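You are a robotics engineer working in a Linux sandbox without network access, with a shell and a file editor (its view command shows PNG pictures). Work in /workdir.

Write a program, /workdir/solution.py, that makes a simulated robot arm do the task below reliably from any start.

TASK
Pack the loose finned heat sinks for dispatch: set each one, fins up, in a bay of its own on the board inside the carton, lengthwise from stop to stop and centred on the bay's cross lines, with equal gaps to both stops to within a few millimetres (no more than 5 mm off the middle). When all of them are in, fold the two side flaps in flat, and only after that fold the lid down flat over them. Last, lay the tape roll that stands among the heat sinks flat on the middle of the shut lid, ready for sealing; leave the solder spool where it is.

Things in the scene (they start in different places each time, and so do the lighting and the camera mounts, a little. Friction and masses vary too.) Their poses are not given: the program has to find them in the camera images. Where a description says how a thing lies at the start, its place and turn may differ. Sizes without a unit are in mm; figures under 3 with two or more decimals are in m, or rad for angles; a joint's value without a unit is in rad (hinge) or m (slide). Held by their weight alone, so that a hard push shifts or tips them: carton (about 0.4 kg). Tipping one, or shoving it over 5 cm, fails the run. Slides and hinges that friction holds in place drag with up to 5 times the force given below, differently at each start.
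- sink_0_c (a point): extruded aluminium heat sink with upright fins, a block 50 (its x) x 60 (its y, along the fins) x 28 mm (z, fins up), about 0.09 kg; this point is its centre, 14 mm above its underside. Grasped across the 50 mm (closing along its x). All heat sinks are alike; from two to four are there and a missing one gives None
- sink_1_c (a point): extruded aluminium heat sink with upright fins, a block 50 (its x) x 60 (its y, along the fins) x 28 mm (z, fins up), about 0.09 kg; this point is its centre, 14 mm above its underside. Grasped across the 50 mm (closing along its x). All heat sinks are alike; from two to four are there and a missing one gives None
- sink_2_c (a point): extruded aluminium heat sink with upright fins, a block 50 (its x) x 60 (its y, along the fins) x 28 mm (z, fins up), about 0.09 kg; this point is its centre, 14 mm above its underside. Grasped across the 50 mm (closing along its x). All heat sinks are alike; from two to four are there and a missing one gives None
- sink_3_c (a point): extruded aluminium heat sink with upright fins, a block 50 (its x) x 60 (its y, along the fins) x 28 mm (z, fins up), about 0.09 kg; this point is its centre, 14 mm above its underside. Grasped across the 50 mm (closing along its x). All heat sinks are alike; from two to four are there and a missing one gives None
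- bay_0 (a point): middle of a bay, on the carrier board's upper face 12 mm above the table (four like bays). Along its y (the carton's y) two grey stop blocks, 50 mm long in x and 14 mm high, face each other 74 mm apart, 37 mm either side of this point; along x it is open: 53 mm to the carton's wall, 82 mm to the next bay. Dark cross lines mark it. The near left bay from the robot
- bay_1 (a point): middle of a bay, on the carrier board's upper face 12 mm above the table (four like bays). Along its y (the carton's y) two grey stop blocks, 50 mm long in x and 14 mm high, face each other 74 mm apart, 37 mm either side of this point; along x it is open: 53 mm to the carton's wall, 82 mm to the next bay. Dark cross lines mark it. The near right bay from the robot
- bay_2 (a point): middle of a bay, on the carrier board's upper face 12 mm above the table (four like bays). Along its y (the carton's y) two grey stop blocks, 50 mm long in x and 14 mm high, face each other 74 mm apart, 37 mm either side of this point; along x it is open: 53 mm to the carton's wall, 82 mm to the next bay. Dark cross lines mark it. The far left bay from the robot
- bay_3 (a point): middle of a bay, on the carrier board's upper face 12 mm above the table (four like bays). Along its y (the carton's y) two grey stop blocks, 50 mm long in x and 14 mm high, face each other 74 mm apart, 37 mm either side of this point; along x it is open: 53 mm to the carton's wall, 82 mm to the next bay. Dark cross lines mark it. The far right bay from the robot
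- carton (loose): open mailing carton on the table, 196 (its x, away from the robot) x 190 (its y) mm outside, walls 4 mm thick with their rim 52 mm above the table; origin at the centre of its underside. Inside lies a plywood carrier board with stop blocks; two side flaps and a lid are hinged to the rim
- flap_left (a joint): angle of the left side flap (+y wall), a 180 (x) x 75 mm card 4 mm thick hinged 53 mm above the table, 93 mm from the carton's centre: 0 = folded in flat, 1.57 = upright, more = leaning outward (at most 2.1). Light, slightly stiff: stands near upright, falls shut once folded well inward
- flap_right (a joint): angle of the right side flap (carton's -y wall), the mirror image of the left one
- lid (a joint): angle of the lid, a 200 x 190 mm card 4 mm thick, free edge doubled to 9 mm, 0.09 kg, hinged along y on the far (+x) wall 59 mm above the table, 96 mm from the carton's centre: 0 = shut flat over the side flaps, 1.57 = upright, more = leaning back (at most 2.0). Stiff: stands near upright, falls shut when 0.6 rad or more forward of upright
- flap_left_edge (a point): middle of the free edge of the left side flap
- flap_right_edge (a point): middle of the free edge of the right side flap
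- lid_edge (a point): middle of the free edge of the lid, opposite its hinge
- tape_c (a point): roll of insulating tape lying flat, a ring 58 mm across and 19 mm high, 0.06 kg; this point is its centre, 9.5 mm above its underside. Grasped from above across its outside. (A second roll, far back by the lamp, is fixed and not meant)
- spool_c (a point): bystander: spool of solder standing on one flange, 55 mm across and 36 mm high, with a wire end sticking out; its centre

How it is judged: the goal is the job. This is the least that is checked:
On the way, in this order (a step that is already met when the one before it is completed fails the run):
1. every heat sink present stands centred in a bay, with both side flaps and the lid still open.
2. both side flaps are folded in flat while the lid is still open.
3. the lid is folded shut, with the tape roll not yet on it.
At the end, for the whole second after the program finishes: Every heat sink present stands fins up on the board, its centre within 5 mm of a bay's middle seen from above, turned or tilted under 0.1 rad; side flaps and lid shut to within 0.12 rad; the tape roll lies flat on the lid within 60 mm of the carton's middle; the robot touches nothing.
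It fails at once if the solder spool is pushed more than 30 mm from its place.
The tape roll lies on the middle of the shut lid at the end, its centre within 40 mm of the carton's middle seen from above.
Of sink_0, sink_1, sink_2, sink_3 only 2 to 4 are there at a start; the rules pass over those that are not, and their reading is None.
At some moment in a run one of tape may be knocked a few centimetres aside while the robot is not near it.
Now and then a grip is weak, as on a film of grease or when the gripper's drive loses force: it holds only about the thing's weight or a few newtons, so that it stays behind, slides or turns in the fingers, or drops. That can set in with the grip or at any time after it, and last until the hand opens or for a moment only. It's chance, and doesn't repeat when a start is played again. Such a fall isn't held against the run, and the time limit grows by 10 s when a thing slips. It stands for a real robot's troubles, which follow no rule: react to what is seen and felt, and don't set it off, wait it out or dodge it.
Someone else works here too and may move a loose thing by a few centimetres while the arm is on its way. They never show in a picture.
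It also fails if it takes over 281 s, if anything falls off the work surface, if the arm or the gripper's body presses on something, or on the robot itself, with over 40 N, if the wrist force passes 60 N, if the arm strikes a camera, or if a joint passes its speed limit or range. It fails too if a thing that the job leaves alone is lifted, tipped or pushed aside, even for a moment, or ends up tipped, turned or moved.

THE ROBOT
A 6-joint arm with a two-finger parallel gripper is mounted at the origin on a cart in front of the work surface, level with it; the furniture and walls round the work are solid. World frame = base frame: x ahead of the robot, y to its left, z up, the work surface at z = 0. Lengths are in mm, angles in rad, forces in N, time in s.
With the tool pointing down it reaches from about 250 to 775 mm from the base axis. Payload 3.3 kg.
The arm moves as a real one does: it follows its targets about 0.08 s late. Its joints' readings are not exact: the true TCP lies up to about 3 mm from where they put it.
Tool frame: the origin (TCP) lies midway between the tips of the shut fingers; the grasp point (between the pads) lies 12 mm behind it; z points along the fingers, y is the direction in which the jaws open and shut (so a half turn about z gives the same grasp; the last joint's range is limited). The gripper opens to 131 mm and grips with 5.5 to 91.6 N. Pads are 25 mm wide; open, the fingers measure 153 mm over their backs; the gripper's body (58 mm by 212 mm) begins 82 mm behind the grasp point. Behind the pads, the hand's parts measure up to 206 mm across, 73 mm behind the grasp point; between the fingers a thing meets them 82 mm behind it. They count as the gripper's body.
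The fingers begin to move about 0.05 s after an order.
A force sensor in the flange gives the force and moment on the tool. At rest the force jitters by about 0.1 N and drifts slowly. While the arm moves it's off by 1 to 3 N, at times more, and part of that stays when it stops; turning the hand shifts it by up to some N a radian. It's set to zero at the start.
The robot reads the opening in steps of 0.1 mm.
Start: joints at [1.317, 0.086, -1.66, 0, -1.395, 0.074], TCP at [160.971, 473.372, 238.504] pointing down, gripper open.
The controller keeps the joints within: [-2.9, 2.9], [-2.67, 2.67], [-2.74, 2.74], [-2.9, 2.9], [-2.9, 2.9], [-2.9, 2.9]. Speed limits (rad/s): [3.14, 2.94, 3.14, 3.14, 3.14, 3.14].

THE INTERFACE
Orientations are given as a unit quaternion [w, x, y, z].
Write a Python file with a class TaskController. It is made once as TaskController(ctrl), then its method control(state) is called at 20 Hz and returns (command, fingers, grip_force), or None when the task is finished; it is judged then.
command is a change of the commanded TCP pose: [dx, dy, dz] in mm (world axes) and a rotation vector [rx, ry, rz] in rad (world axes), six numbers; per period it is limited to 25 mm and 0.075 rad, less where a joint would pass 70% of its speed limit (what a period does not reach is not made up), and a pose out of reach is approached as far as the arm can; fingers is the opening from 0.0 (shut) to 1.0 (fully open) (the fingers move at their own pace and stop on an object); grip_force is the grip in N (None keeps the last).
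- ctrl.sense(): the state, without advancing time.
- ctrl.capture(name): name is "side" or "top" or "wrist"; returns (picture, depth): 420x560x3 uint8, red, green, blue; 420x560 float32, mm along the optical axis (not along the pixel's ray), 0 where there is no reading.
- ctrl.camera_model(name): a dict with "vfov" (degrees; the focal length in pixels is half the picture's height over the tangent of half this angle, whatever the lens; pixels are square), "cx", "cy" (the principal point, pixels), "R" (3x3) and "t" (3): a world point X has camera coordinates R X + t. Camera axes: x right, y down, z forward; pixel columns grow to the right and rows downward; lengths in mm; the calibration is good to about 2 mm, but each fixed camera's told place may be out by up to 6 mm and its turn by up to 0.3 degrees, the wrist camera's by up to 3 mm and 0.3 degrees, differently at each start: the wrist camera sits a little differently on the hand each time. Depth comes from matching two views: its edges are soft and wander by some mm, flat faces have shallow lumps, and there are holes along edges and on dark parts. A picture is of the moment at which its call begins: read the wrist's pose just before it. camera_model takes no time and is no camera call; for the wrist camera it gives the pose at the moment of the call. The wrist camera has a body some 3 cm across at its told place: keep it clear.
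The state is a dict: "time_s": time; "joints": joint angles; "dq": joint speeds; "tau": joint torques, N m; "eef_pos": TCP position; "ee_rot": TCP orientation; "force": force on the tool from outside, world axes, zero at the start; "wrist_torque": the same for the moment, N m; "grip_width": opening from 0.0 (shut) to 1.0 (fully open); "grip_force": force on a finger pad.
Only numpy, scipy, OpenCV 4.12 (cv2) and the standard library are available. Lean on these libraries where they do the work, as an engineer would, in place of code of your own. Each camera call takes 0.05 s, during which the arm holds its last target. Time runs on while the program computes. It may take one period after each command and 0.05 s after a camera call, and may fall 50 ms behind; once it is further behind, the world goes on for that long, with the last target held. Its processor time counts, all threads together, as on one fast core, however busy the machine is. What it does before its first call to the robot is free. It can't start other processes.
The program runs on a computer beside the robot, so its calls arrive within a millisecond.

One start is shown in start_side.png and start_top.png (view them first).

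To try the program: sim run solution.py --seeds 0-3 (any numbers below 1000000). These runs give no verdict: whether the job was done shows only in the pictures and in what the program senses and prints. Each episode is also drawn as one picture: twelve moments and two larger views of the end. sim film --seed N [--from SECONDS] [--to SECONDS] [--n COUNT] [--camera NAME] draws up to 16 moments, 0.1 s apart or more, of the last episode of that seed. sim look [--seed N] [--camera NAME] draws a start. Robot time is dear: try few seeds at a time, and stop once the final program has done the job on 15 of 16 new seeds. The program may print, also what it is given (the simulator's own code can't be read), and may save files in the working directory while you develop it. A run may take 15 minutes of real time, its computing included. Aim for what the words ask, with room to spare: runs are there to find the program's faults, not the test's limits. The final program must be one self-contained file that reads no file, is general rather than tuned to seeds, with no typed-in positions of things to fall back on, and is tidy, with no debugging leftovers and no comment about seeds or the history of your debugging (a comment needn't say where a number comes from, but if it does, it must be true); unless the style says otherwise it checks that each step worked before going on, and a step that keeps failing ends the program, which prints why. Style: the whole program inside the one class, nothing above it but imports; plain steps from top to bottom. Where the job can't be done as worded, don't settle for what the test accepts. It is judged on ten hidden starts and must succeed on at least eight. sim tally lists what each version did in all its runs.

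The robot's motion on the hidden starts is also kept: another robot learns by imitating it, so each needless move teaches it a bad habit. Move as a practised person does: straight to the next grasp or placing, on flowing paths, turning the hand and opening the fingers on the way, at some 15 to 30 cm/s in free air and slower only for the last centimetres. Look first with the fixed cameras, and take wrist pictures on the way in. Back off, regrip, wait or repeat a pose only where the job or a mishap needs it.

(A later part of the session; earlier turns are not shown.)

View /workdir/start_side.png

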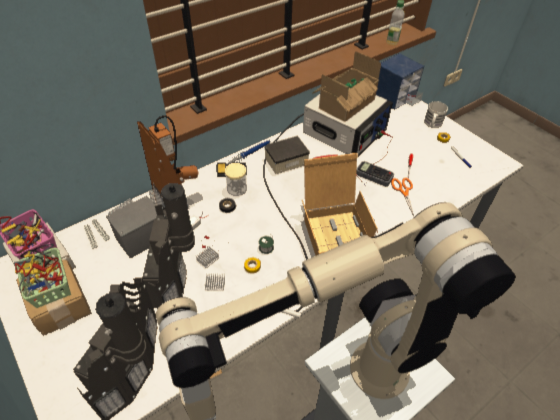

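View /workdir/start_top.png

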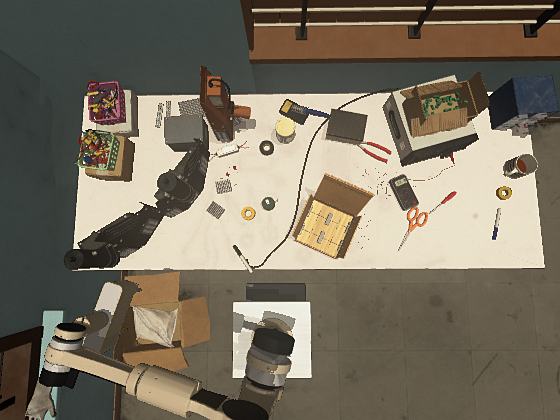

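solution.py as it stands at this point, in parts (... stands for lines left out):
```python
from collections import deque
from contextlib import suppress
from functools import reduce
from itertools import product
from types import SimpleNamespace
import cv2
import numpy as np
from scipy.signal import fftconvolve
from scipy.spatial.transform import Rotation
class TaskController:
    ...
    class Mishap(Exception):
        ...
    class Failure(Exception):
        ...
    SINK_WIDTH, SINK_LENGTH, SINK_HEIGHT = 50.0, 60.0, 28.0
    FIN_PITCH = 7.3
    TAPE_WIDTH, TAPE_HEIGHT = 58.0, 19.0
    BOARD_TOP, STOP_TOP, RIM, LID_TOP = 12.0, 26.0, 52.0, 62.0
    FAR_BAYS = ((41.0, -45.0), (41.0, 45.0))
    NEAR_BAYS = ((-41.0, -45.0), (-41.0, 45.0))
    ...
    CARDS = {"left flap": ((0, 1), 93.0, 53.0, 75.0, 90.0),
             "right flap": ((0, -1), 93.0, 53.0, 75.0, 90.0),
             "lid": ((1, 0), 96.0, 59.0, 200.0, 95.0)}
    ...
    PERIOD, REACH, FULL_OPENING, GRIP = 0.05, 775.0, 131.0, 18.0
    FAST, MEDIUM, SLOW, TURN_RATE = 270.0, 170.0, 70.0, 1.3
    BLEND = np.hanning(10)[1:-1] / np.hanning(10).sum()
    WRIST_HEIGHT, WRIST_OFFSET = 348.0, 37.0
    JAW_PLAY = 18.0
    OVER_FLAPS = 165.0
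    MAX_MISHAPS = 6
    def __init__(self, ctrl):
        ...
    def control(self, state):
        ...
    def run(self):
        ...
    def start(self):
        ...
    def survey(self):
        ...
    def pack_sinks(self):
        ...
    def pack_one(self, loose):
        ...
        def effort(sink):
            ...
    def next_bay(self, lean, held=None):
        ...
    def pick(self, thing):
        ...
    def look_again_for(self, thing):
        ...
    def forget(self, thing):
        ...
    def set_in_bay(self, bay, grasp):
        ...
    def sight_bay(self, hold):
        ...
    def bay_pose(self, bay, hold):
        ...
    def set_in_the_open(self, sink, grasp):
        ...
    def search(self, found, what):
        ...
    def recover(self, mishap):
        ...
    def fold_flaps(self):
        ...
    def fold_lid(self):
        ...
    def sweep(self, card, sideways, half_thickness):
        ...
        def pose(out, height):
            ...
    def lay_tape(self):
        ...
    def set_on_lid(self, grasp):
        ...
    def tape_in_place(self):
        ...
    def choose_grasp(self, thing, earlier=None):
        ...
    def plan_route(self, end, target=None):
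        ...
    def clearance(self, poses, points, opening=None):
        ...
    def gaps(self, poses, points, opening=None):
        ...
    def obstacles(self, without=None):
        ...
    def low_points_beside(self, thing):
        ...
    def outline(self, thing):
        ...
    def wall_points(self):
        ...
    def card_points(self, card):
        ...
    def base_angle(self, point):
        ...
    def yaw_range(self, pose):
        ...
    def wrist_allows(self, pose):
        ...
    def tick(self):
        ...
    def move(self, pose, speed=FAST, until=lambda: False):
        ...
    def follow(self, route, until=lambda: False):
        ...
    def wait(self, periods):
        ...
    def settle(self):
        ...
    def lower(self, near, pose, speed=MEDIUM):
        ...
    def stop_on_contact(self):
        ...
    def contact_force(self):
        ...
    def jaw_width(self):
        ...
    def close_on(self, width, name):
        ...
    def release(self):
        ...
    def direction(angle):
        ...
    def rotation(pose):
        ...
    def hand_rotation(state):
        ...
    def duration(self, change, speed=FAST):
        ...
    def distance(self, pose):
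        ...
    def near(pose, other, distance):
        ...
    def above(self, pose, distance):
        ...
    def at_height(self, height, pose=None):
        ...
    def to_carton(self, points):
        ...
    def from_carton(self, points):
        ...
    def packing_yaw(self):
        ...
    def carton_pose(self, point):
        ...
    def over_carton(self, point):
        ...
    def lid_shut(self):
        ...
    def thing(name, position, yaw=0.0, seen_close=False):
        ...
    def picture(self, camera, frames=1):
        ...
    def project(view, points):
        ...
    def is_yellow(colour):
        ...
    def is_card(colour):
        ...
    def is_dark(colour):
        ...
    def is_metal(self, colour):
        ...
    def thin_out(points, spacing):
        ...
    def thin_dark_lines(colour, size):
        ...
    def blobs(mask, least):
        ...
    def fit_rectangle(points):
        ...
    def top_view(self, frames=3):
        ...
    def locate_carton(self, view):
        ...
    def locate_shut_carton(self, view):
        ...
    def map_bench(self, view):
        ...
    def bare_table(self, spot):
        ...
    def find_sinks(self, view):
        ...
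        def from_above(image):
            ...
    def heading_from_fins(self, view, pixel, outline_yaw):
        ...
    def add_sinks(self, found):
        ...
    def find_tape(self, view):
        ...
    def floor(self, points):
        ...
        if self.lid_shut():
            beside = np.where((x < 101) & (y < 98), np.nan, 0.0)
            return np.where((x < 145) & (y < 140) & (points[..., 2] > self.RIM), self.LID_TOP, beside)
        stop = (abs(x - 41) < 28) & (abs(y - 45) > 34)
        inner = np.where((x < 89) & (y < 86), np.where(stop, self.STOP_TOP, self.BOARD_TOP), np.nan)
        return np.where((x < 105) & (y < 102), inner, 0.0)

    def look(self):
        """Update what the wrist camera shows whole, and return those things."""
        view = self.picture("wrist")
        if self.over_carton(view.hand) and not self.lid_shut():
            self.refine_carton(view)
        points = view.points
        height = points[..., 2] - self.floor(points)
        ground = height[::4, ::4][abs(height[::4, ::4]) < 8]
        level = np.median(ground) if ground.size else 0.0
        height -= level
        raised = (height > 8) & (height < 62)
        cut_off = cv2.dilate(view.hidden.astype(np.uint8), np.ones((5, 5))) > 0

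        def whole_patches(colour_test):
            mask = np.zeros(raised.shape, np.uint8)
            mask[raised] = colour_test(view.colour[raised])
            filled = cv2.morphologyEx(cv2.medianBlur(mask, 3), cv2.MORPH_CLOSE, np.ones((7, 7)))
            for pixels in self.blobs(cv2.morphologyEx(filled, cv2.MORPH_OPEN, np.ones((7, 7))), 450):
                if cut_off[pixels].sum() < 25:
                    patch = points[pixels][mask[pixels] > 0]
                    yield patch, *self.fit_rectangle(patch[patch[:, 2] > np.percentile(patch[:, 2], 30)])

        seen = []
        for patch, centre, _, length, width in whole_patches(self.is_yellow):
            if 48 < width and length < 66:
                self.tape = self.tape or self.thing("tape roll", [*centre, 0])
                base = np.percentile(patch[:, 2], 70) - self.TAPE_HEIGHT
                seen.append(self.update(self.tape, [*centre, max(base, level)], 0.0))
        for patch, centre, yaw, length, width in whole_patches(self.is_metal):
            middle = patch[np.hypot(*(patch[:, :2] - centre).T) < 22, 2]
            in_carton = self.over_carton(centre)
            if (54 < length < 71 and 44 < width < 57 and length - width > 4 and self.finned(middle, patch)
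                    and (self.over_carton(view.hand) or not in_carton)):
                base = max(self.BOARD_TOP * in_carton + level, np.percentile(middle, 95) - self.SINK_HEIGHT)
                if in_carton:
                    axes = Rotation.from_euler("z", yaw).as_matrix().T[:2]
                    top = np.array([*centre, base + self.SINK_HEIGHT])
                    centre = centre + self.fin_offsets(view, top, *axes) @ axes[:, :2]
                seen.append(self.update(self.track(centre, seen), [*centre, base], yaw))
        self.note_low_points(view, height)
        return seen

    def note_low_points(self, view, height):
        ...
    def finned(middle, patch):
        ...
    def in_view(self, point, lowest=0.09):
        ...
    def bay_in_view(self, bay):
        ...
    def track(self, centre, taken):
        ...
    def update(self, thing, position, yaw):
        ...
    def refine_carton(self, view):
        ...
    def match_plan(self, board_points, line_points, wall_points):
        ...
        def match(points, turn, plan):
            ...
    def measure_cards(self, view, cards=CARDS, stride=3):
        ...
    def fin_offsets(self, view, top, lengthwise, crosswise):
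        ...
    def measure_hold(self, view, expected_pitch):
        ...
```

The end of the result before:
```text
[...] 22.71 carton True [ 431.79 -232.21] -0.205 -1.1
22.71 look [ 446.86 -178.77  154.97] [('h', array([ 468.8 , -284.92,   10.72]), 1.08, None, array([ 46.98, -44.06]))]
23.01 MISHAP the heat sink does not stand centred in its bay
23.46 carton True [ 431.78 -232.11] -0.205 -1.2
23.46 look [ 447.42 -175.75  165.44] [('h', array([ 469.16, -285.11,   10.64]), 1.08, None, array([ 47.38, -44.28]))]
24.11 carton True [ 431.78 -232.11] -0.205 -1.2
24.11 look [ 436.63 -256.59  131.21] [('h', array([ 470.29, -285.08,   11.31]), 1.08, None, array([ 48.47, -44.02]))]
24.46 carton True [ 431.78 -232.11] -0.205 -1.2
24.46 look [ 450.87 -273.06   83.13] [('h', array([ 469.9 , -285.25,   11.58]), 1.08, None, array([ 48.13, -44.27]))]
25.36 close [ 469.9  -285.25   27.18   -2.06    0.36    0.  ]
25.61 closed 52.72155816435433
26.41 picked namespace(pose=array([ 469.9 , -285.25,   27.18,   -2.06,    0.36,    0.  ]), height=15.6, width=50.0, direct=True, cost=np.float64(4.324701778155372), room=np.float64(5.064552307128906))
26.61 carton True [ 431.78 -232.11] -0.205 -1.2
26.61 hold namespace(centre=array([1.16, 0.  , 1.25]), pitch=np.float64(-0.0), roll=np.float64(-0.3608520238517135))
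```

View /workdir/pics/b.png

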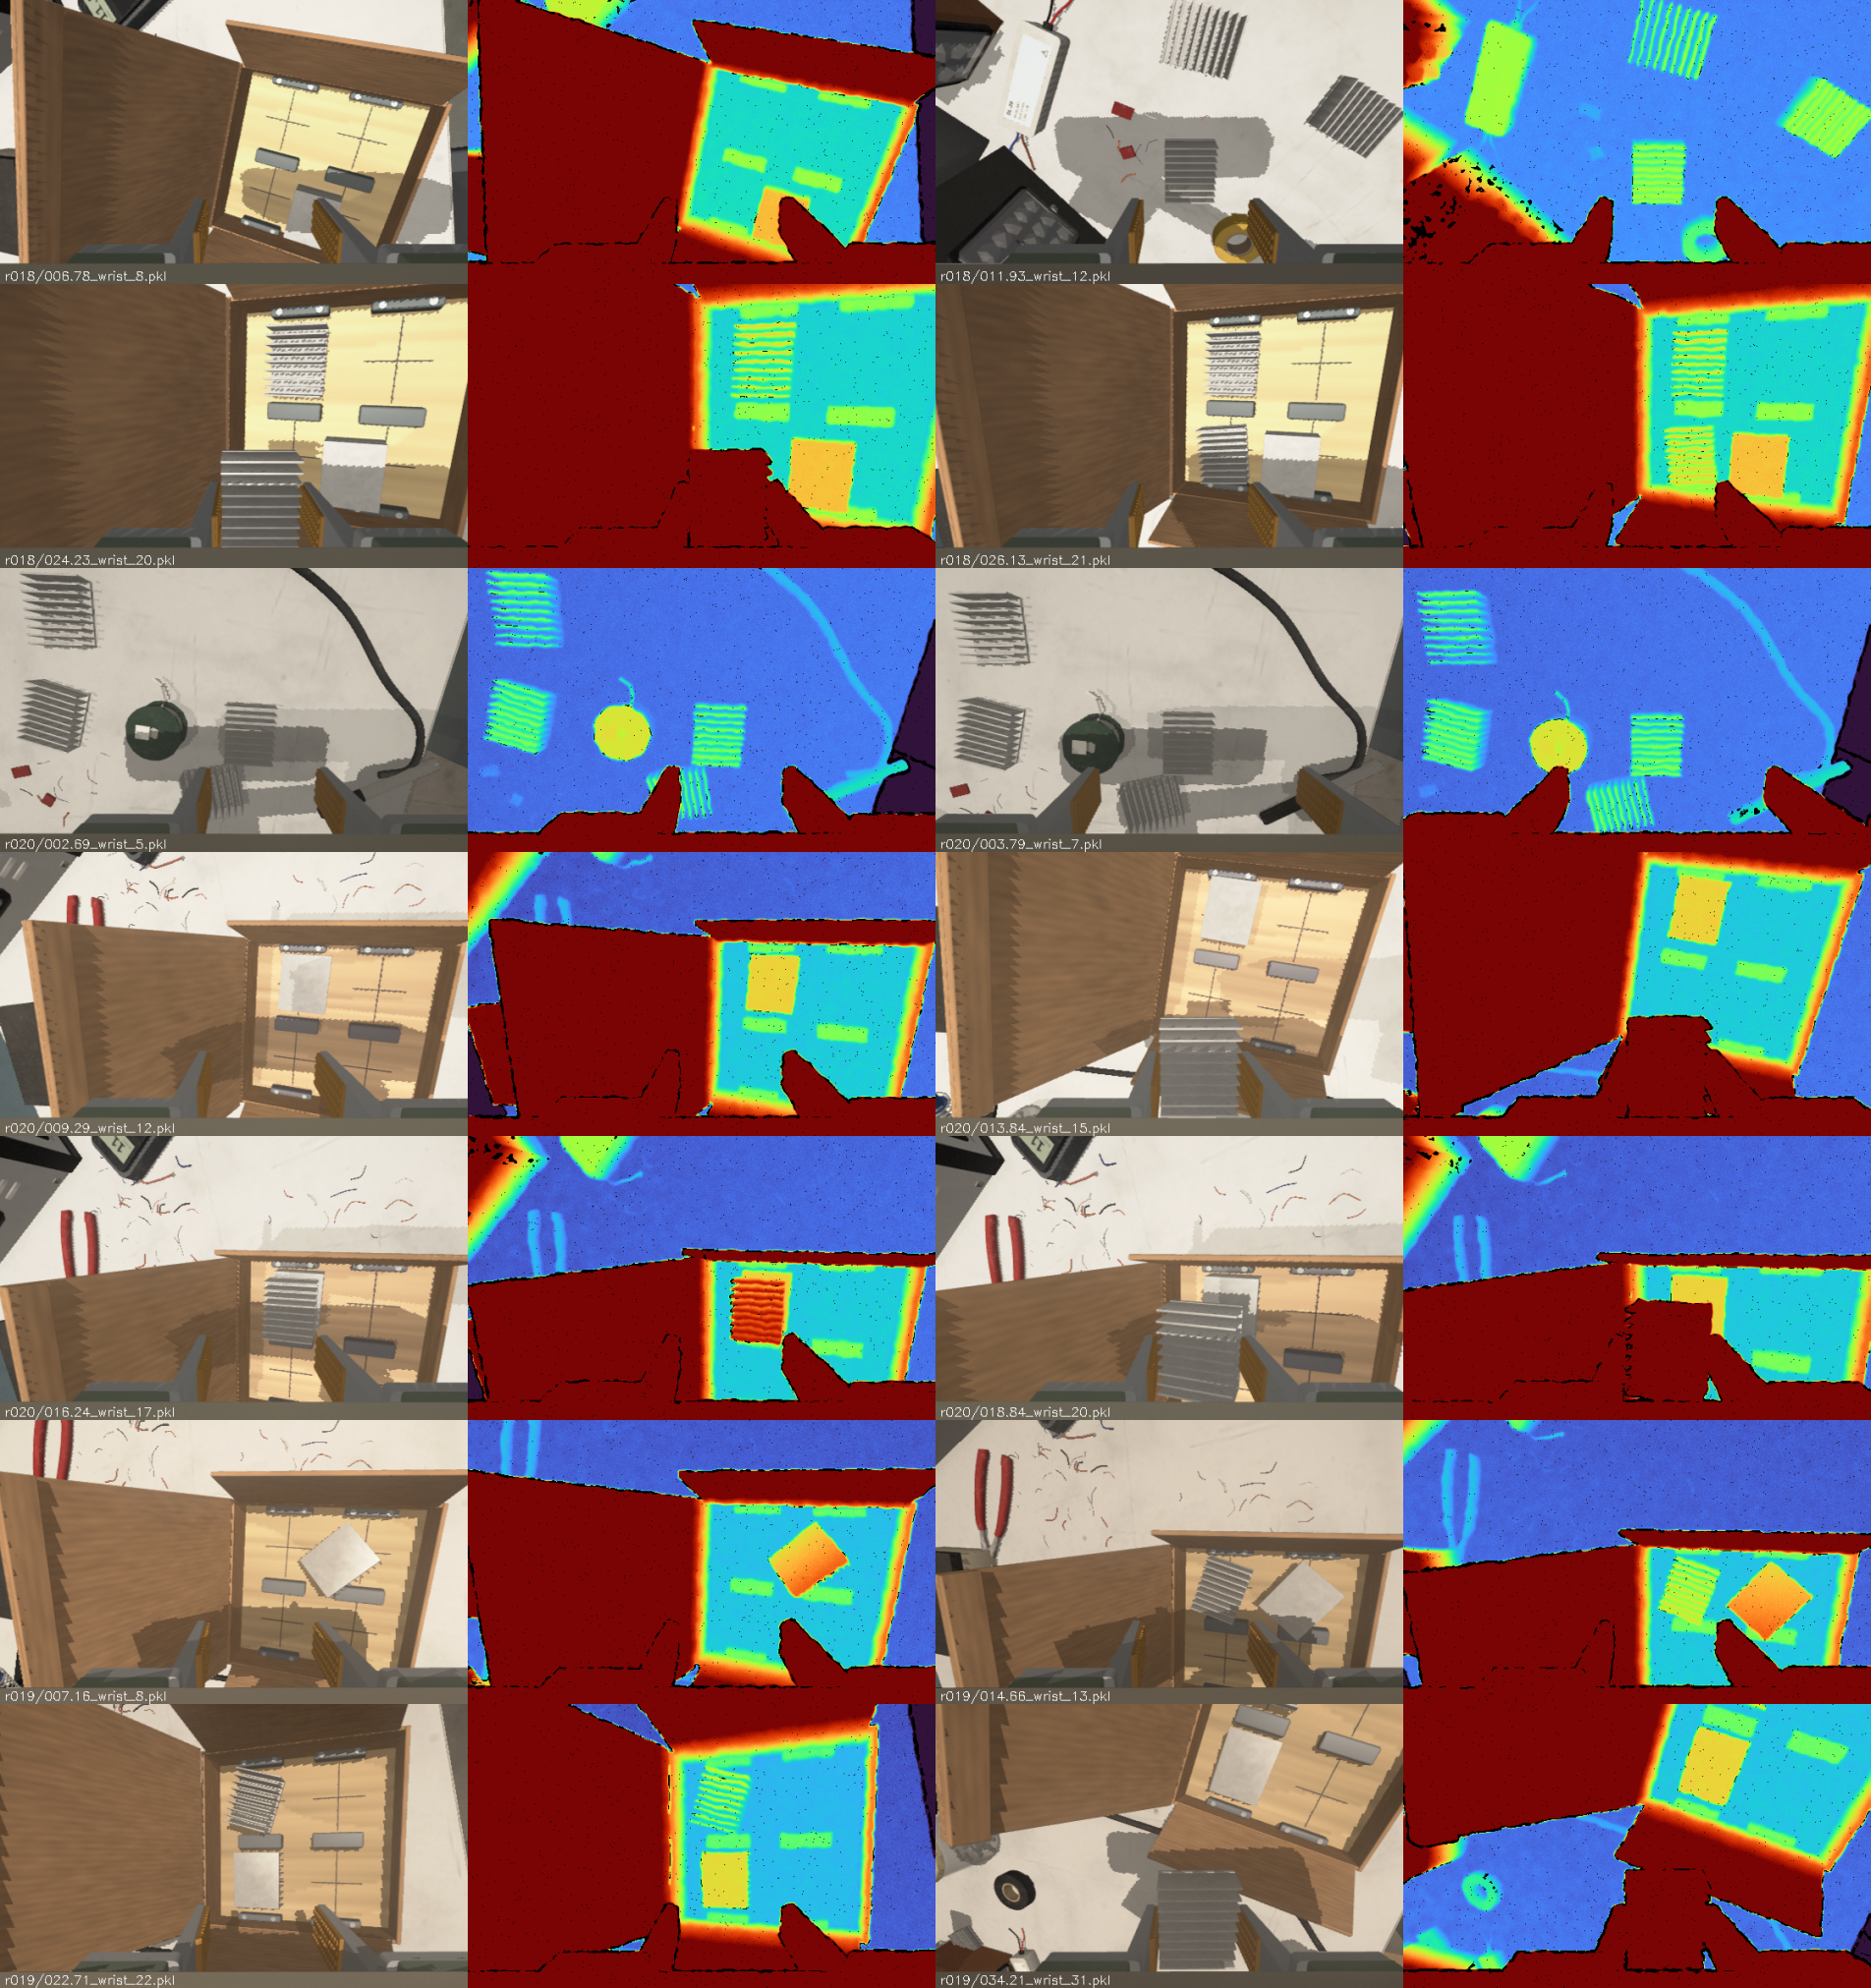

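```bash
cd /workdir; sed -n 60,330p solution.py
```

```bash
cd /workdir; sed -n 330,520p solution.py; grep -n "def look(self" -A 95 solution.py
```

```text
    def run(self):
        try:
            self.start()
            self.survey()
            yield from self.pack_sinks()
            yield from self.fold_flaps()
            yield from self.fold_lid()
            yield from self.lay_tape()
            print("Done: heat sinks packed, carton shut, tape roll on the lid.")
        except (self.Failure, self.Mishap) as reason:
            print(f"Stopped: {reason}")

    def start(self):
        """Take up the present pose and measure how far sideways the wrist camera sits off."""
        self.sent_position = np.array(self.state["eef_pos"], float)
        self.sent_rotation = self.hand_rotation(self.state)
        heading = self.sent_rotation.apply([1, 0, 0])
        self.goal = np.array([*self.sent_position, np.arctan2(heading[1], heading[0]), 0, 0])
        self.trail = deque([self.goal] * len(self.BLEND), len(self.BLEND))
        self.targets = deque([self.goal] * 3, 3)
        self.opening = self.FULL_OPENING
        self.held_width = None
        self.rest_force = None
        self.camera_offset = 0.0
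        self.mishaps = 0
        self.aim = {bay: np.zeros(2) for bay in self.FAR_BAYS + self.NEAR_BAYS}

        x, y, z = self.picture("wrist").in_hand
        pads = (abs(x) < 9) & (z > -42) & (z < -14) & (abs(abs(y) - self.opening / 2) < 7)
        if min(np.sum(pads & (y > 0)), np.sum(pads & (y < 0))) < 20:
            raise self.Failure("the wrist camera does not show the finger pads")
        self.camera_offset = (np.median(y[pads & (y > 0)]) + np.median(y[pads & (y < 0)])) / 2

    def survey(self):
        """Find everything roughly with the top camera."""
        view = self.top_view()
        self.locate_carton(view)
        self.map_bench(view)
        self.sinks = self.find_sinks(view)
        self.tape = self.find_tape(view)
        self.sink_count = len(self.sinks)
        if not self.sinks or self.tape is None:
            raise self.Failure("the heat sinks or the tape roll are not to be seen")

    def pack_sinks(self):
        while True:
            loose = [sink for sink in self.sinks if sink.bay is None]
            try:
                if loose:
                    yield from self.pack_one(loose)
                elif len(self.sinks) < self.sink_count:
                    yield from self.search(lambda: len(self.sinks) >= self.sink_count, "a heat sink")
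                else:
                    self.add_sinks(self.find_sinks(self.top_view()))
                    if all(sink.bay for sink in self.sinks):
                        return
            except self.Mishap as mishap:
                yield from self.recover(mishap)

    def pack_one(self, loose):
        """Take a heat sink astray in the carton first, else the one easiest to get at.

        One that needs a leaning hand goes ahead once the near bays are due, so that it has the
        choice of both.
        """
        def effort(sink):
            grasp = self.choose_grasp(sink)
            leaning = abs(grasp.pose[5]) > 0.2 and grasp.room > 8 and self.next_bay(0) in self.NEAR_BAYS
            return grasp.cost + self.distance(grasp.pose) / 300 - 20 * leaning

        sink = min([sink for sink in loose if self.over_carton(sink.position)] or loose, key=effort)
        grasp = yield from self.pick(sink)
        bay = self.next_bay(grasp.pose[5])
        if grasp.direct and bay:
            yield from self.set_in_bay(bay, grasp)
        else:
            yield from self.set_in_the_open(sink, grasp)

    def next_bay(self, lean, held=None):
        """A free bay for a hand with this lean, or None. Far bays are used only if needed, and first."""
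        others = [sink for sink in self.sinks if sink is not held]
        near = [bay for bay in self.NEAR_BAYS if all(sink.bay != bay for sink in others)]
        far = [bay for bay in self.FAR_BAYS if all(sink.bay != bay for sink in others)]
        waiting = self.sink_count - sum(sink.bay is not None for sink in others)
        strays = [self.to_carton(sink.position) for sink in others if sink.bay is None]
        for bay in far + near if waiting > len(near) else near + far:
            clear_of_flap = abs(lean) < 0.2 or (abs(lean) < 0.5 and lean * bay[1] > 0)
            if clear_of_flap and all(abs(stray - bay).max() > 70 for stray in strays):
                return bay
        return None

    def pick(self, thing):
        """Reach for a heat sink or the tape roll, looking on the way in, and lift it."""
        grasp = self.choose_grasp(thing)
        self.opening = grasp.width + self.JAW_PLAY
        route = self.plan_route(self.above(grasp.pose, 115), thing)
        yield from self.follow(route, until=lambda: not thing.seen_close and self.in_view(thing.position))
        if self.distance(route[-1]) > 1:
            self.look()
            grasp = self.choose_grasp(thing, grasp)
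            yield from self.follow(self.plan_route(self.above(grasp.pose, 115), thing))

        yield from self.move(self.above(grasp.pose, 70), self.MEDIUM)
        self.look()
        for _ in range(4):
            earlier, grasp = grasp, self.choose_grasp(thing, grasp)
            self.opening = grasp.width + self.JAW_PLAY
            if not self.near(grasp.pose, earlier.pose, 15):
                yield from self.follow(self.plan_route(self.above(grasp.pose, 55), thing))
            yield from self.move(self.above(grasp.pose, 32), self.MEDIUM)
            yield from self.wait(2)
            if not any(seen is thing for seen in self.look()):
                yield from self.look_again_for(thing)
            latest = self.choose_grasp(thing, grasp)
            if self.near(self.above(latest.pose, 32), self.goal, 6):
                break
        else:
            raise self.Mishap(f"the {thing.name} keeps moving")
        grasp = latest
        if grasp.room < 3:
            raise self.Mishap(f"there is no room for the hand at the {thing.name}")

        yield from self.lower(self.above(grasp.pose, 24), grasp.pose, self.SLOW)
        yield from self.close_on(grasp.width, thing.name)
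        self.forget(thing)
        if self.over_carton(grasp.pose) and not self.lid_shut():
            yield from self.move(self.at_height(self.OVER_FLAPS), self.MEDIUM)
        else:
            yield from self.move(self.above(grasp.pose, 60), self.MEDIUM)
        return grasp

    def look_again_for(self, thing):
        """Take a wider look for a thing that the last picture did not show whole."""
        yield from self.move(self.at_height(self.OVER_FLAPS if self.over_carton(self.goal) else 120))
        self.opening = self.FULL_OPENING
        yield from self.settle()
        if any(seen is thing for seen in self.look()):
            return
        if thing is not self.tape and not thing.seen_close:
            self.sink_count -= 1
        self.forget(thing)
        raise self.Mishap(f"the {thing.name} is not where it was seen")

    def forget(self, thing):
        self.low_points = self.low_points_beside(thing)
        self.sinks = [sink for sink in self.sinks if sink is not thing]
        if thing is self.tape:
            self.tape = None

    def set_in_bay(self, bay, grasp):
        """Carry the held heat sink over the flap and set it down, seeing it and the bay at once."""
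        hold = SimpleNamespace(centre=np.array([0.0, 0.0, -2.0]), pitch=-grasp.pose[5], roll=0.0)
        pose = self.bay_pose(bay, hold)
        route = self.plan_route(self.at_height(self.OVER_FLAPS + 10, pose))
        yield from self.follow(route, until=lambda: self.bay_in_view(bay))

        hold = self.sight_bay(hold)
        pose = self.bay_pose(bay, hold)
        yield from self.follow(self.plan_route(self.at_height(self.OVER_FLAPS + 10, pose)))
        yield from self.move(self.at_height(115, pose))
        yield from self.move(self.at_height(75, pose), self.MEDIUM)

        hold = self.sight_bay(hold)
        earlier, pose = pose, self.bay_pose(bay, hold)
        if not self.near(pose, earlier, 15):
            yield from self.move(self.at_height(75, pose), self.MEDIUM)
        if not self.carton_seen_close:
            raise self.Failure("the bays' cross lines are not to be seen")

        yield from self.lower(pose + [0, 0, 28, 0, 0, 0], pose)
        yield from self.release()
        yield from self.move(self.above(pose, 30), self.MEDIUM)
        yield from self.move(self.at_height(self.OVER_FLAPS, self.above(pose, 110)))
        for _ in range(2):
            seen = [sink for sink in self.look() if abs(self.to_carton(sink.position) - bay).max() < 8]
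            if seen and seen[0].bay:
                return
            yield from self.wait(5)
        if seen:
            self.aim[bay] -= 0.6 * (self.to_carton(seen[0].position) - bay)
        raise self.Mishap("the heat sink does not stand centred in its bay")

    def sight_bay(self, hold):
        """Update the carton's pose, and return the heat sink's in the hand, from one wrist picture."""
        view = self.picture("wrist")
        self.refine_carton(view)
        return self.measure_hold(view, hold.pitch) or hold

    def bay_pose(self, bay, hold):
        """The hand pose that stands the held heat sink in a bay.

        Over a far bay the hand's body would meet the lid, so the hand tilts towards the robot
        and sets the sink on its near edge; the sink lies down as the fingers open, sliding back a
        little, which is allowed for.
        """
        lean = np.clip(-hold.pitch, *((-0.2, 0.5) if bay[1] > 0 else (-0.5, 0.2)))
        for tilt in np.arange(0, 0.5, 0.02):
            pose = np.array([0, 0, 0, self.packing_yaw(), tilt, lean])
            hand = self.rotation(pose)
            sink = hand * Rotation.from_euler("XY", [hold.roll, -hold.pitch])
            to_edge = sink.apply([0, self.SINK_WIDTH / 2, self.SINK_HEIGHT / 2])
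            gap = 1.2 + self.SINK_LENGTH / 2 * abs(np.sin(hold.pitch + lean))
            x, y = bay + self.aim[bay] + [10 * (tilt + hold.roll) - self.SINK_WIDTH / 2, 0]
            edge = self.from_carton([x, y, self.BOARD_TOP + gap])
            pose[:3] = edge - to_edge - hand.apply(hold.centre)
            if self.clearance([pose], self.card_points("lid"))[0] > 7:
                break
        return pose

    def set_in_the_open(self, sink, grasp):
        """Move a hemmed-in heat sink to the nearest spot where it can be grasped squarely."""
        obstacles = self.obstacles()
        across = sink.yaw - grasp.pose[3]
        for distance, turn, heading in product(range(40, 400, 30), (0, 0.8, -0.8), range(12)):
            spot = sink.position[:2] + distance * self.direction(heading * np.pi / 6)
            if not self.bare_table(spot) or np.hypot(*spot) > self.REACH - 70:
                continue
            pose = grasp.pose + [*(spot - sink.position[:2]), 1.5 - sink.position[2], turn, 0, 0]
            square = np.array([*spot, 12, pose[3] + across, 0, 0])
            if (self.wrist_allows(pose) and np.hypot(*(obstacles[:, :2] - spot).T).min() > 60
                    and self.clearance([pose, square], obstacles).min() > 15):
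                break
        else:
            raise self.Failure("there is no free spot to regrip a hemmed-in heat sink")
        yield from self.follow(self.plan_route(self.above(pose, 60)))
        yield from self.lower(self.above(pose, 30), pose)
        yield from self.release()
        self.sinks.append(self.thing("heat sink", [*spot, 0], square[3], seen_close=True))
        yield from self.move(self.above(pose, 70), self.MEDIUM)

    def search(self, found, what):
        """Look for a dropped thing with both cameras, from a few places round the carton."""
        for viewpoint in (None, [-10, 190, 210], [-20, 60, 230], [-60, -90, 230]):
            if viewpoint:
                self.opening = self.FULL_OPENING
                yield from self.follow(self.plan_route(self.carton_pose(viewpoint)))
                yield from self.settle()
                self.look()
            if not found():
                view = self.top_view()
                self.add_sinks(self.find_sinks(view))
                self.tape = self.tape or self.find_tape(view)
            if found():
                return
        raise self.Failure(f"{what} is lost, or does not lie flat and free")

    def recover(self, mishap):
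        """Count a mishap, lift the hand clear and see how things lie now."""
        print(f"{self.state['time_s']:.1f} s: {mishap}")
        self.mishaps += 1
        if self.mishaps > self.MAX_MISHAPS:
            raise self.Failure(f"too many mishaps, the last one: {mishap}")
        if self.held_width:
            yield from self.release()
        self.rest_force = None
        self.opening = max(self.opening, self.SINK_WIDTH + self.JAW_PLAY)
        height = self.OVER_FLAPS if self.over_carton(self.goal) else 110
        yield from self.move(self.at_height(max(height, self.goal[2])), self.MEDIUM)
        yield from self.settle()
        self.look()

    def fold_flaps(self):
        """Sweep each side flap inward with the fingers' edges, from outside."""
        flaps = ["right flap", "left flap"]
        if self.to_carton(self.goal)[1] > 0:
            flaps.reverse()
        for _ in range(3):
            for flap in flaps:
                yield from self.sweep(flap, sideways=-20, half_thickness=13)
            yield from self.move(self.carton_pose([-15, 35, 190]))
            self.measure_cards(self.picture("wrist"))
```

```text
            self.measure_cards(self.picture("wrist"))
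            flaps = [flap for flap in flaps if self.angles[flap] > 0.1]
            if not flaps:
                return
            self.refine_carton(self.picture("wrist"))
        raise self.Failure(f"the {flaps[0]} does not stay folded")

    def fold_lid(self):
        """Draw the lid forward from behind and follow it down, as a stiff hinge may hold it."""
        self.opening = 0.0
        for _ in range(3):
            yield from self.sweep("lid", sideways=20, half_thickness=12)
            self.tape = self.find_tape(self.top_view(frames=1)) or self.tape
            onward = self.tape.position[:2] - self.goal[:2] if self.tape else np.array([0, 1])
            yield from self.move(self.goal + [*125 * onward / np.hypot(*onward), 65, 0, 0, 0])
            self.measure_cards(self.picture("wrist"), ["lid"])
            if not self.lid_shut():
                yield from self.settle()
                self.measure_cards(self.picture("wrist"), ["lid"])
            if self.lid_shut():
                return
        raise self.Failure("the lid does not shut")

    def sweep(self, card, sideways, half_thickness):
        """Reach over a card's free edge and bring the fingertips in on an arc about its hinge."""
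        outward, hinge, hinge_height, length, _ = self.CARDS[card]
        angle, radius = self.angles[card], length - 24

        def pose(out, height):
            spot = (hinge + out) * np.array(outward) + sideways * np.abs(outward[::-1])
            return self.carton_pose([*spot, hinge_height + height])

        edge_out, edge_height = -length * np.cos(angle), length * np.sin(angle)
        behind = max(edge_out, -radius * np.cos(angle)) + half_thickness + 18
        over = edge_height + 24
        now = (self.to_carton(self.goal) @ outward - hinge, self.goal[2] - hinge_height)
        if now[1] < over - 5:
            yield from self.move(pose(max(now[0], edge_out - half_thickness - 35), over))
        yield from self.move(pose(behind, over))
        yield from self.move(pose(behind, radius * np.sin(angle) + 3), self.MEDIUM)
        for step in np.linspace(min(angle, 1.4), min(angle, 28 / radius), 6):
            out, height = half_thickness - radius * np.cos(step), radius * np.sin(step) + 4
            yield from self.move(pose(out, height), self.FAST if card == "lid" else self.MEDIUM)

        # Smooth it flat towards its free edge, stopping short of pressing on it.
        flat = 4 + 0.028 * radius
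        self.rest_force = self.state["force"][2]
        with suppress(self.Mishap):
            yield from self.move(pose(half_thickness - radius, flat), self.MEDIUM)
            yield from self.move(pose(half_thickness - radius - 18, flat), self.SLOW)
        self.rest_force = None

    def lay_tape(self):
        while not self.tape_in_place():
            try:
                if self.tape is None:
                    yield from self.search(lambda: self.tape is not None, "the tape roll")
                    continue
                grasp = yield from self.pick(self.tape)
                yield from self.set_on_lid(grasp)
                if not self.tape_in_place():
                    raise self.Mishap("the tape roll does not lie on the middle of the lid")
            except self.Mishap as mishap:
                yield from self.recover(mishap)

    def set_on_lid(self, grasp):
        self.locate_shut_carton(self.top_view(frames=1))
        pose = grasp.pose.copy()
        pose[:3] = self.from_carton([0, 0, self.LID_TOP + grasp.height + 1])
        if not self.wrist_allows(pose):
            pose[3] = np.clip(pose[3], *self.yaw_range(pose))
        yield from self.follow(self.plan_route(pose + [0, 0, 45, 0, 0, 0]))
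        yield from self.lower(pose + [0, 0, 20, 0, 0, 0], pose)
        yield from self.release()
        yield from self.move(self.above(pose, 80), self.MEDIUM)
        yield from self.settle()
        self.look()

    def tape_in_place(self):
        return (self.tape is not None and self.tape.seen_close
                and np.hypot(*self.to_carton(self.tape.position)) < 20)

    # ------------------------------------------------------------------ grasps and routes

    def choose_grasp(self, thing, earlier=None):
        """The grasp with room for the hand that takes the least moving and turning.

        A heat sink goes directly to its bay only from a grasp across its width, with a lean that a
        free bay allows; the other grasps serve to bring a hemmed-in one into the open.
        """
        turn_from = self.goal[3] if earlier is None else earlier.pose[3]
        if thing is self.tape:
            kinds = [(turn_from + turn, self.TAPE_WIDTH) for turn in np.arange(-8, 9) * np.pi / 8]
        else:
            kinds = [(thing.yaw + quarter * np.pi / 2, (self.SINK_WIDTH, self.SINK_LENGTH)[quarter % 2])
                     for quarter in range(-6, 7)]
        obstacles = self.obstacles(without=thing)
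        obstacles = obstacles[np.hypot(*(obstacles[:, :2] - thing.position[:2]).T) < 140 + 0.7 * obstacles[:, 2]]
        stances = [(0, lean) for lean in (0, 0.17, -0.17, 0.3, -0.3, 0.42, -0.42, 0.6, -0.6)]
        if thing is not self.tape and self.over_carton(thing.position):
            stances = [(tilt, 0) for tilt in (0, 0.12, -0.12, 0.24, -0.24, 0.36, -0.36)]

        has_bay = {lean: self.next_bay(lean, thing) is not None for _, lean in stances}
        grasps = []
        for (tilt, lean), (yaw, width), higher in product(stances, kinds, (0, 5)):
            height = higher + (6 + 8 * abs(lean) if thing is self.tape else 12 + 10 * abs(tilt))
            pose = np.array([*thing.position + [0, 0, height], yaw, tilt, lean])
            direct = thing is self.tape or (width == self.SINK_WIDTH and has_bay[lean])
            turning = abs(yaw - turn_from) + (thing is not self.tape) * abs(yaw - self.packing_yaw())
            cost = turning + 5 * abs(lean) + 5 * abs(tilt) + 10 * (not direct) + 0.3 * higher
            if earlier is not None:
                cost += 3 * abs(pose - earlier.pose)[3:].sum()
            grasps.append(SimpleNamespace(pose=pose, height=height, width=width, direct=direct, cost=cost))

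        best = None
        for grasp in sorted(grasps, key=lambda grasp: grasp.cost):
            if best and grasp.cost >= best.cost:
                break
            if not self.wrist_allows(grasp.pose):
                continue
            grasp.room = self.clearance([grasp.pose], obstacles, grasp.width + self.JAW_PLAY)[0]
            grasp.cost += 0.25 * max(0, 14 - grasp.room) + 6 * max(0, 4 - grasp.room)
            if not best or grasp.cost < best.cost:
                best = grasp
        return best

    def plan_route(self, end, target=None):
        """Waypoints to a pose: straight if that is clear, else by the best single bend."""
        start = self.goal
        obstacles = self.obstacles(without=target)
        low, high = np.minimum(start, end), np.maximum(start, end)
        obstacles = obstacles[(obstacles[:, 2] > low[2] - 40)
                              & np.all(abs(obstacles[:, :2] - (low + high)[:2] / 2)
                                       < (high - low)[:2] / 2 + 140 + 0.4 * obstacles[:, 2:], axis=1)]
        wanted = min(20, self.clearance([start, end], obstacles).min() - 2)
        span = end - start
        sideways = self.direction(np.arctan2(span[1], span[0]) + np.pi / 2)

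        bends = []
        for share, aside, rise, turned in product((0.15, 0.4, 0.65, 0.85), (0, 50, -50, 110, -110, 180, -180),
                                                  (0, 40), (None, 0, 1)):
            bend = start + share * span
            bend[:2] += aside * sideways
            bend[2] = high[2] + rise
            if turned is not None:
                bend[3:] = start[3:] + turned * span[3:]
            if 280 < np.hypot(*bend[:2]) < self.REACH - 30:
                bends.append(bend)
        bends.sort(key=lambda bend: self.duration(bend - start) + self.duration(end - bend))
        bends = np.array([start + span / 2, *bends])
        paths = np.hstack([np.linspace(start, bends, 10, axis=1), np.linspace(bends, end, 10, axis=1)])

        # Try the quickest path left; the points that block it rule out others at little cost.
        room = np.full(len(paths), np.inf)
        for _ in range(8):
            best = np.argmax(np.minimum(room, wanted))
            gaps = self.gaps(paths[best], obstacles)
            if gaps.min(initial=np.inf) >= min(wanted, room[best] - 0.1):
                break
            blockers = obstacles[np.unique(gaps.argmin(axis=1)[gaps.min(axis=1) < wanted])]
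            gaps = self.clearance(paths.reshape(-1, 6), blockers).reshape(len(paths), -1)
            room = np.minimum(room, gaps.min(axis=1))
        return [bends[best], end] if best else [end]

    def clearance(self, poses, points, opening=None):
        return self.gaps(poses, points, opening).min(axis=1, initial=np.inf)

    def gaps(self, poses, points, opening=None):
        """The gap from the robot and its load to each point, for each pose; negative inside."""
        poses = np.array(poses)
        jaw = (opening or self.opening) / 2
        frames = self.rotation(poses).as_matrix().astype(np.float32)
        offsets = (points[None] - poses[:, None, :3]).astype(np.float32)
        x, y, down = np.moveaxis(offsets @ frames, -1, 0)
        y = abs(y)
        # Each part reaches upward without end, so the way down to the pose is covered too.
        parts = [(abs(x) - 12.5, y - jaw - 11, down),
                 (abs(x) - 29, y - jaw - 38, down + 85),
                 (abs(x) - 29, y - 106, down + 94),
                 (abs(x - 60) - 35, y - 32, down + 165),
                 (np.hypot(x, y) - 45, down + 200)]
        if self.held_width and opening is None:
            parts.append((abs(x) - 30, y - 30, down - 14))

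        # The wrist's housing and the forearm stick out to the left of the hand.
        to_wrist = -self.WRIST_HEIGHT * frames[:, :, 2]
        base_angles = self.base_angle((poses[:, :3] + to_wrist).T)
        arm_frames = Rotation.from_euler("z", base_angles).as_matrix().astype(np.float32)
        out, left, up = np.moveaxis((offsets - to_wrist[:, None]) @ arm_frames, -1, 0)
        parts += [(abs(out + 8) - 47, abs(left - 50) - 82, -up - 50),
                  (abs(out + 150) - 150, abs(left - 53) - 29, -up - 45)]
1001:    def look(self):
1002-        """Update what the wrist camera shows whole, and return those things."""
1003-        view = self.picture("wrist")
1004-        if self.over_carton(view.hand) and not self.lid_shut():
1005-            self.refine_carton(view)
1006-        points = view.points
1007-        height = points[..., 2] - self.floor(points)
1008-        ground = height[::4, ::4][abs(height[::4, ::4]) < 8]
1009-        level = np.median(ground) if ground.size else 0.0
1010-        height -= level
1011-        raised = (height > 8) & (height < 62)
1012-        cut_off = cv2.dilate(view.hidden.astype(np.uint8), np.ones((5, 5))) > 0
1013-
1014-        def whole_patches(colour_test):
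1015-            mask = np.zeros(raised.shape, np.uint8)
1016-            mask[raised] = colour_test(view.colour[raised])
1017-            filled = cv2.morphologyEx(cv2.medianBlur(mask, 3), cv2.MORPH_CLOSE, np.ones((7, 7)))
1018-            for pixels in self.blobs(cv2.morphologyEx(filled, cv2.MORPH_OPEN, np.ones((7, 7))), 450):
1019-                if cut_off[pixels].sum() < 25:
1020-                    patch = points[pixels][mask[pixels] > 0]
1021-                    yield patch, *self.fit_rectangle(patch[patch[:, 2] > np.percentile(patch[:, 2], 30)])
1022-
1023-        seen = []
1024-        for patch, centre, _, length, width in whole_patches(self.is_yellow):
1025-            if 48 < width and length < 66:
1026-                self.tape = self.tape or self.thing("tape roll", [*centre, 0])
1027-                base = np.percentile(patch[:, 2], 70) - self.TAPE_HEIGHT
1028-                seen.append(self.update(self.tape, [*centre, max(base, level)], 0.0))
1029-        for patch, centre, yaw, length, width in whole_patches(self.is_metal):
1030-            middle = patch[np.hypot(*(patch[:, :2] - centre).T) < 22, 2]
1031-            in_carton = self.over_carton(centre)
1032-            if (54 < length < 71 and 44 < width < 57 and length - width > 4 and self.finned(middle, patch)
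1033-                    and (self.over_carton(view.hand) or not in_carton)):
1034-                base = max(self.BOARD_TOP * in_carton + level, np.percentile(middle, 95) - self.SINK_HEIGHT)
1035-                if in_carton:
1036-                    axes = Rotation.from_euler("z", yaw).as_matrix().T[:2]
1037-                    top = np.array([*centre, base + self.SINK_HEIGHT])
1038-                    centre = centre + self.fin_offsets(view, top, *axes) @ axes[:, :2]
1039-                seen.append(self.update(self.track(centre, seen), [*centre, base], yaw))
1040-        self.note_low_points(view, height)
1041-        return seen
1042-
1043-    def note_low_points(self, view, height):
1044-        """Replace the low obstacles within this picture by what it shows."""
1045-        columns, rows = np.rint(self.project(view, self.low_points)).astype(int).T
1046-        last_row, last_column = np.subtract(view.hidden.shape, 1)
1047-        unseen = view.hidden[np.clip(rows, 0, last_row), np.clip(columns, 0, last_column)]
1048-        raised = cv2.erode(((height > 6) & (height < 62)).astype(np.uint8), np.ones((3, 3)))
1049-        points = view.points[::2, ::2][raised[::2, ::2] > 0]
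1050-        self.low_points = np.vstack([self.low_points[unseen], self.thin_out(points, 6)])
1051-
1052-    @staticmethod
1053-    def finned(middle, patch):
1054-        """Whether a patch is filled and ribbed in its middle."""
1055-        return len(middle) > 0.35 * len(patch) and np.subtract(*np.percentile(middle, [90, 10])) > 3
1056-
1057-    def in_view(self, point, lowest=0.09):
1058-        """Whether a wrist picture taken now would show what lies round a point, ahead of the fingers."""
1059-        model = self.ctrl.camera_model("wrist")
1060-        right, down, ahead = model["R"] @ point + model["t"]
1061-        return (abs(right) + 60 < 0.75 * ahead and -0.57 * ahead + 55 < down < lowest * ahead - 45
1062-                and ahead < 430)
1063-
1064-    def bay_in_view(self, bay):
1065-        """Whether a bay shows ahead of the held heat sink, with the camera past the left flap."""
1066-        model = self.ctrl.camera_model("wrist")
1067-        x, y = self.to_carton(-np.array(model["t"]) @ model["R"])
1068-        return x < 90 and y < 80 and self.in_view(self.from_carton([*bay, self.BOARD_TOP]), lowest=-0.02)
1069-
1070-    def track(self, centre, taken):
1071-        """The known heat sink that a sighting belongs to, or else a new one."""
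1072-        others = [sink for sink in self.sinks if not any(sink is thing for thing in taken)]
1073-        sink = min(others, key=lambda sink: np.hypot(*(sink.position[:2] - centre)), default=None)
1074-        reach = 40 if len(self.sinks) < self.sink_count else 65
1075-        if sink is None or np.hypot(*(sink.position[:2] - centre)) > reach:
1076-            sink = self.thing("heat sink", [*centre, 0])
1077-            self.sinks.append(sink)
1078-            self.sink_count = max(self.sink_count, len(self.sinks))
1079-        return sink
1080-
1081-    def update(self, thing, position, yaw):
1082-        if thing.bay and np.linalg.norm(position - thing.position) < 3.5 and abs(np.sin(yaw - thing.yaw)) < 0.06:
1083-            return thing
1084-        thing.position, thing.yaw = np.array(position, float), yaw
1085-        thing.seen_close = True
1086-        if thing is not self.tape:
1087-            square = abs(np.sin(yaw - self.packing_yaw())) < 0.075
1088-            flat = position[2] < self.BOARD_TOP + self.carton_level + 4
1089-            thing.bay = next((bay for bay in self.FAR_BAYS + self.NEAR_BAYS if square and flat
1090-                              and np.hypot(*(self.to_carton(position) - bay)) < 3.7), None)
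1091-        return thing
1092-
1093-    def refine_carton(self, view):
1094-        """Fit the carton's pose to the bays' cross lines, if enough of them shows."""
1095-        local = self.to_carton(view.points)
1096-        height = view.points[..., 2]
```

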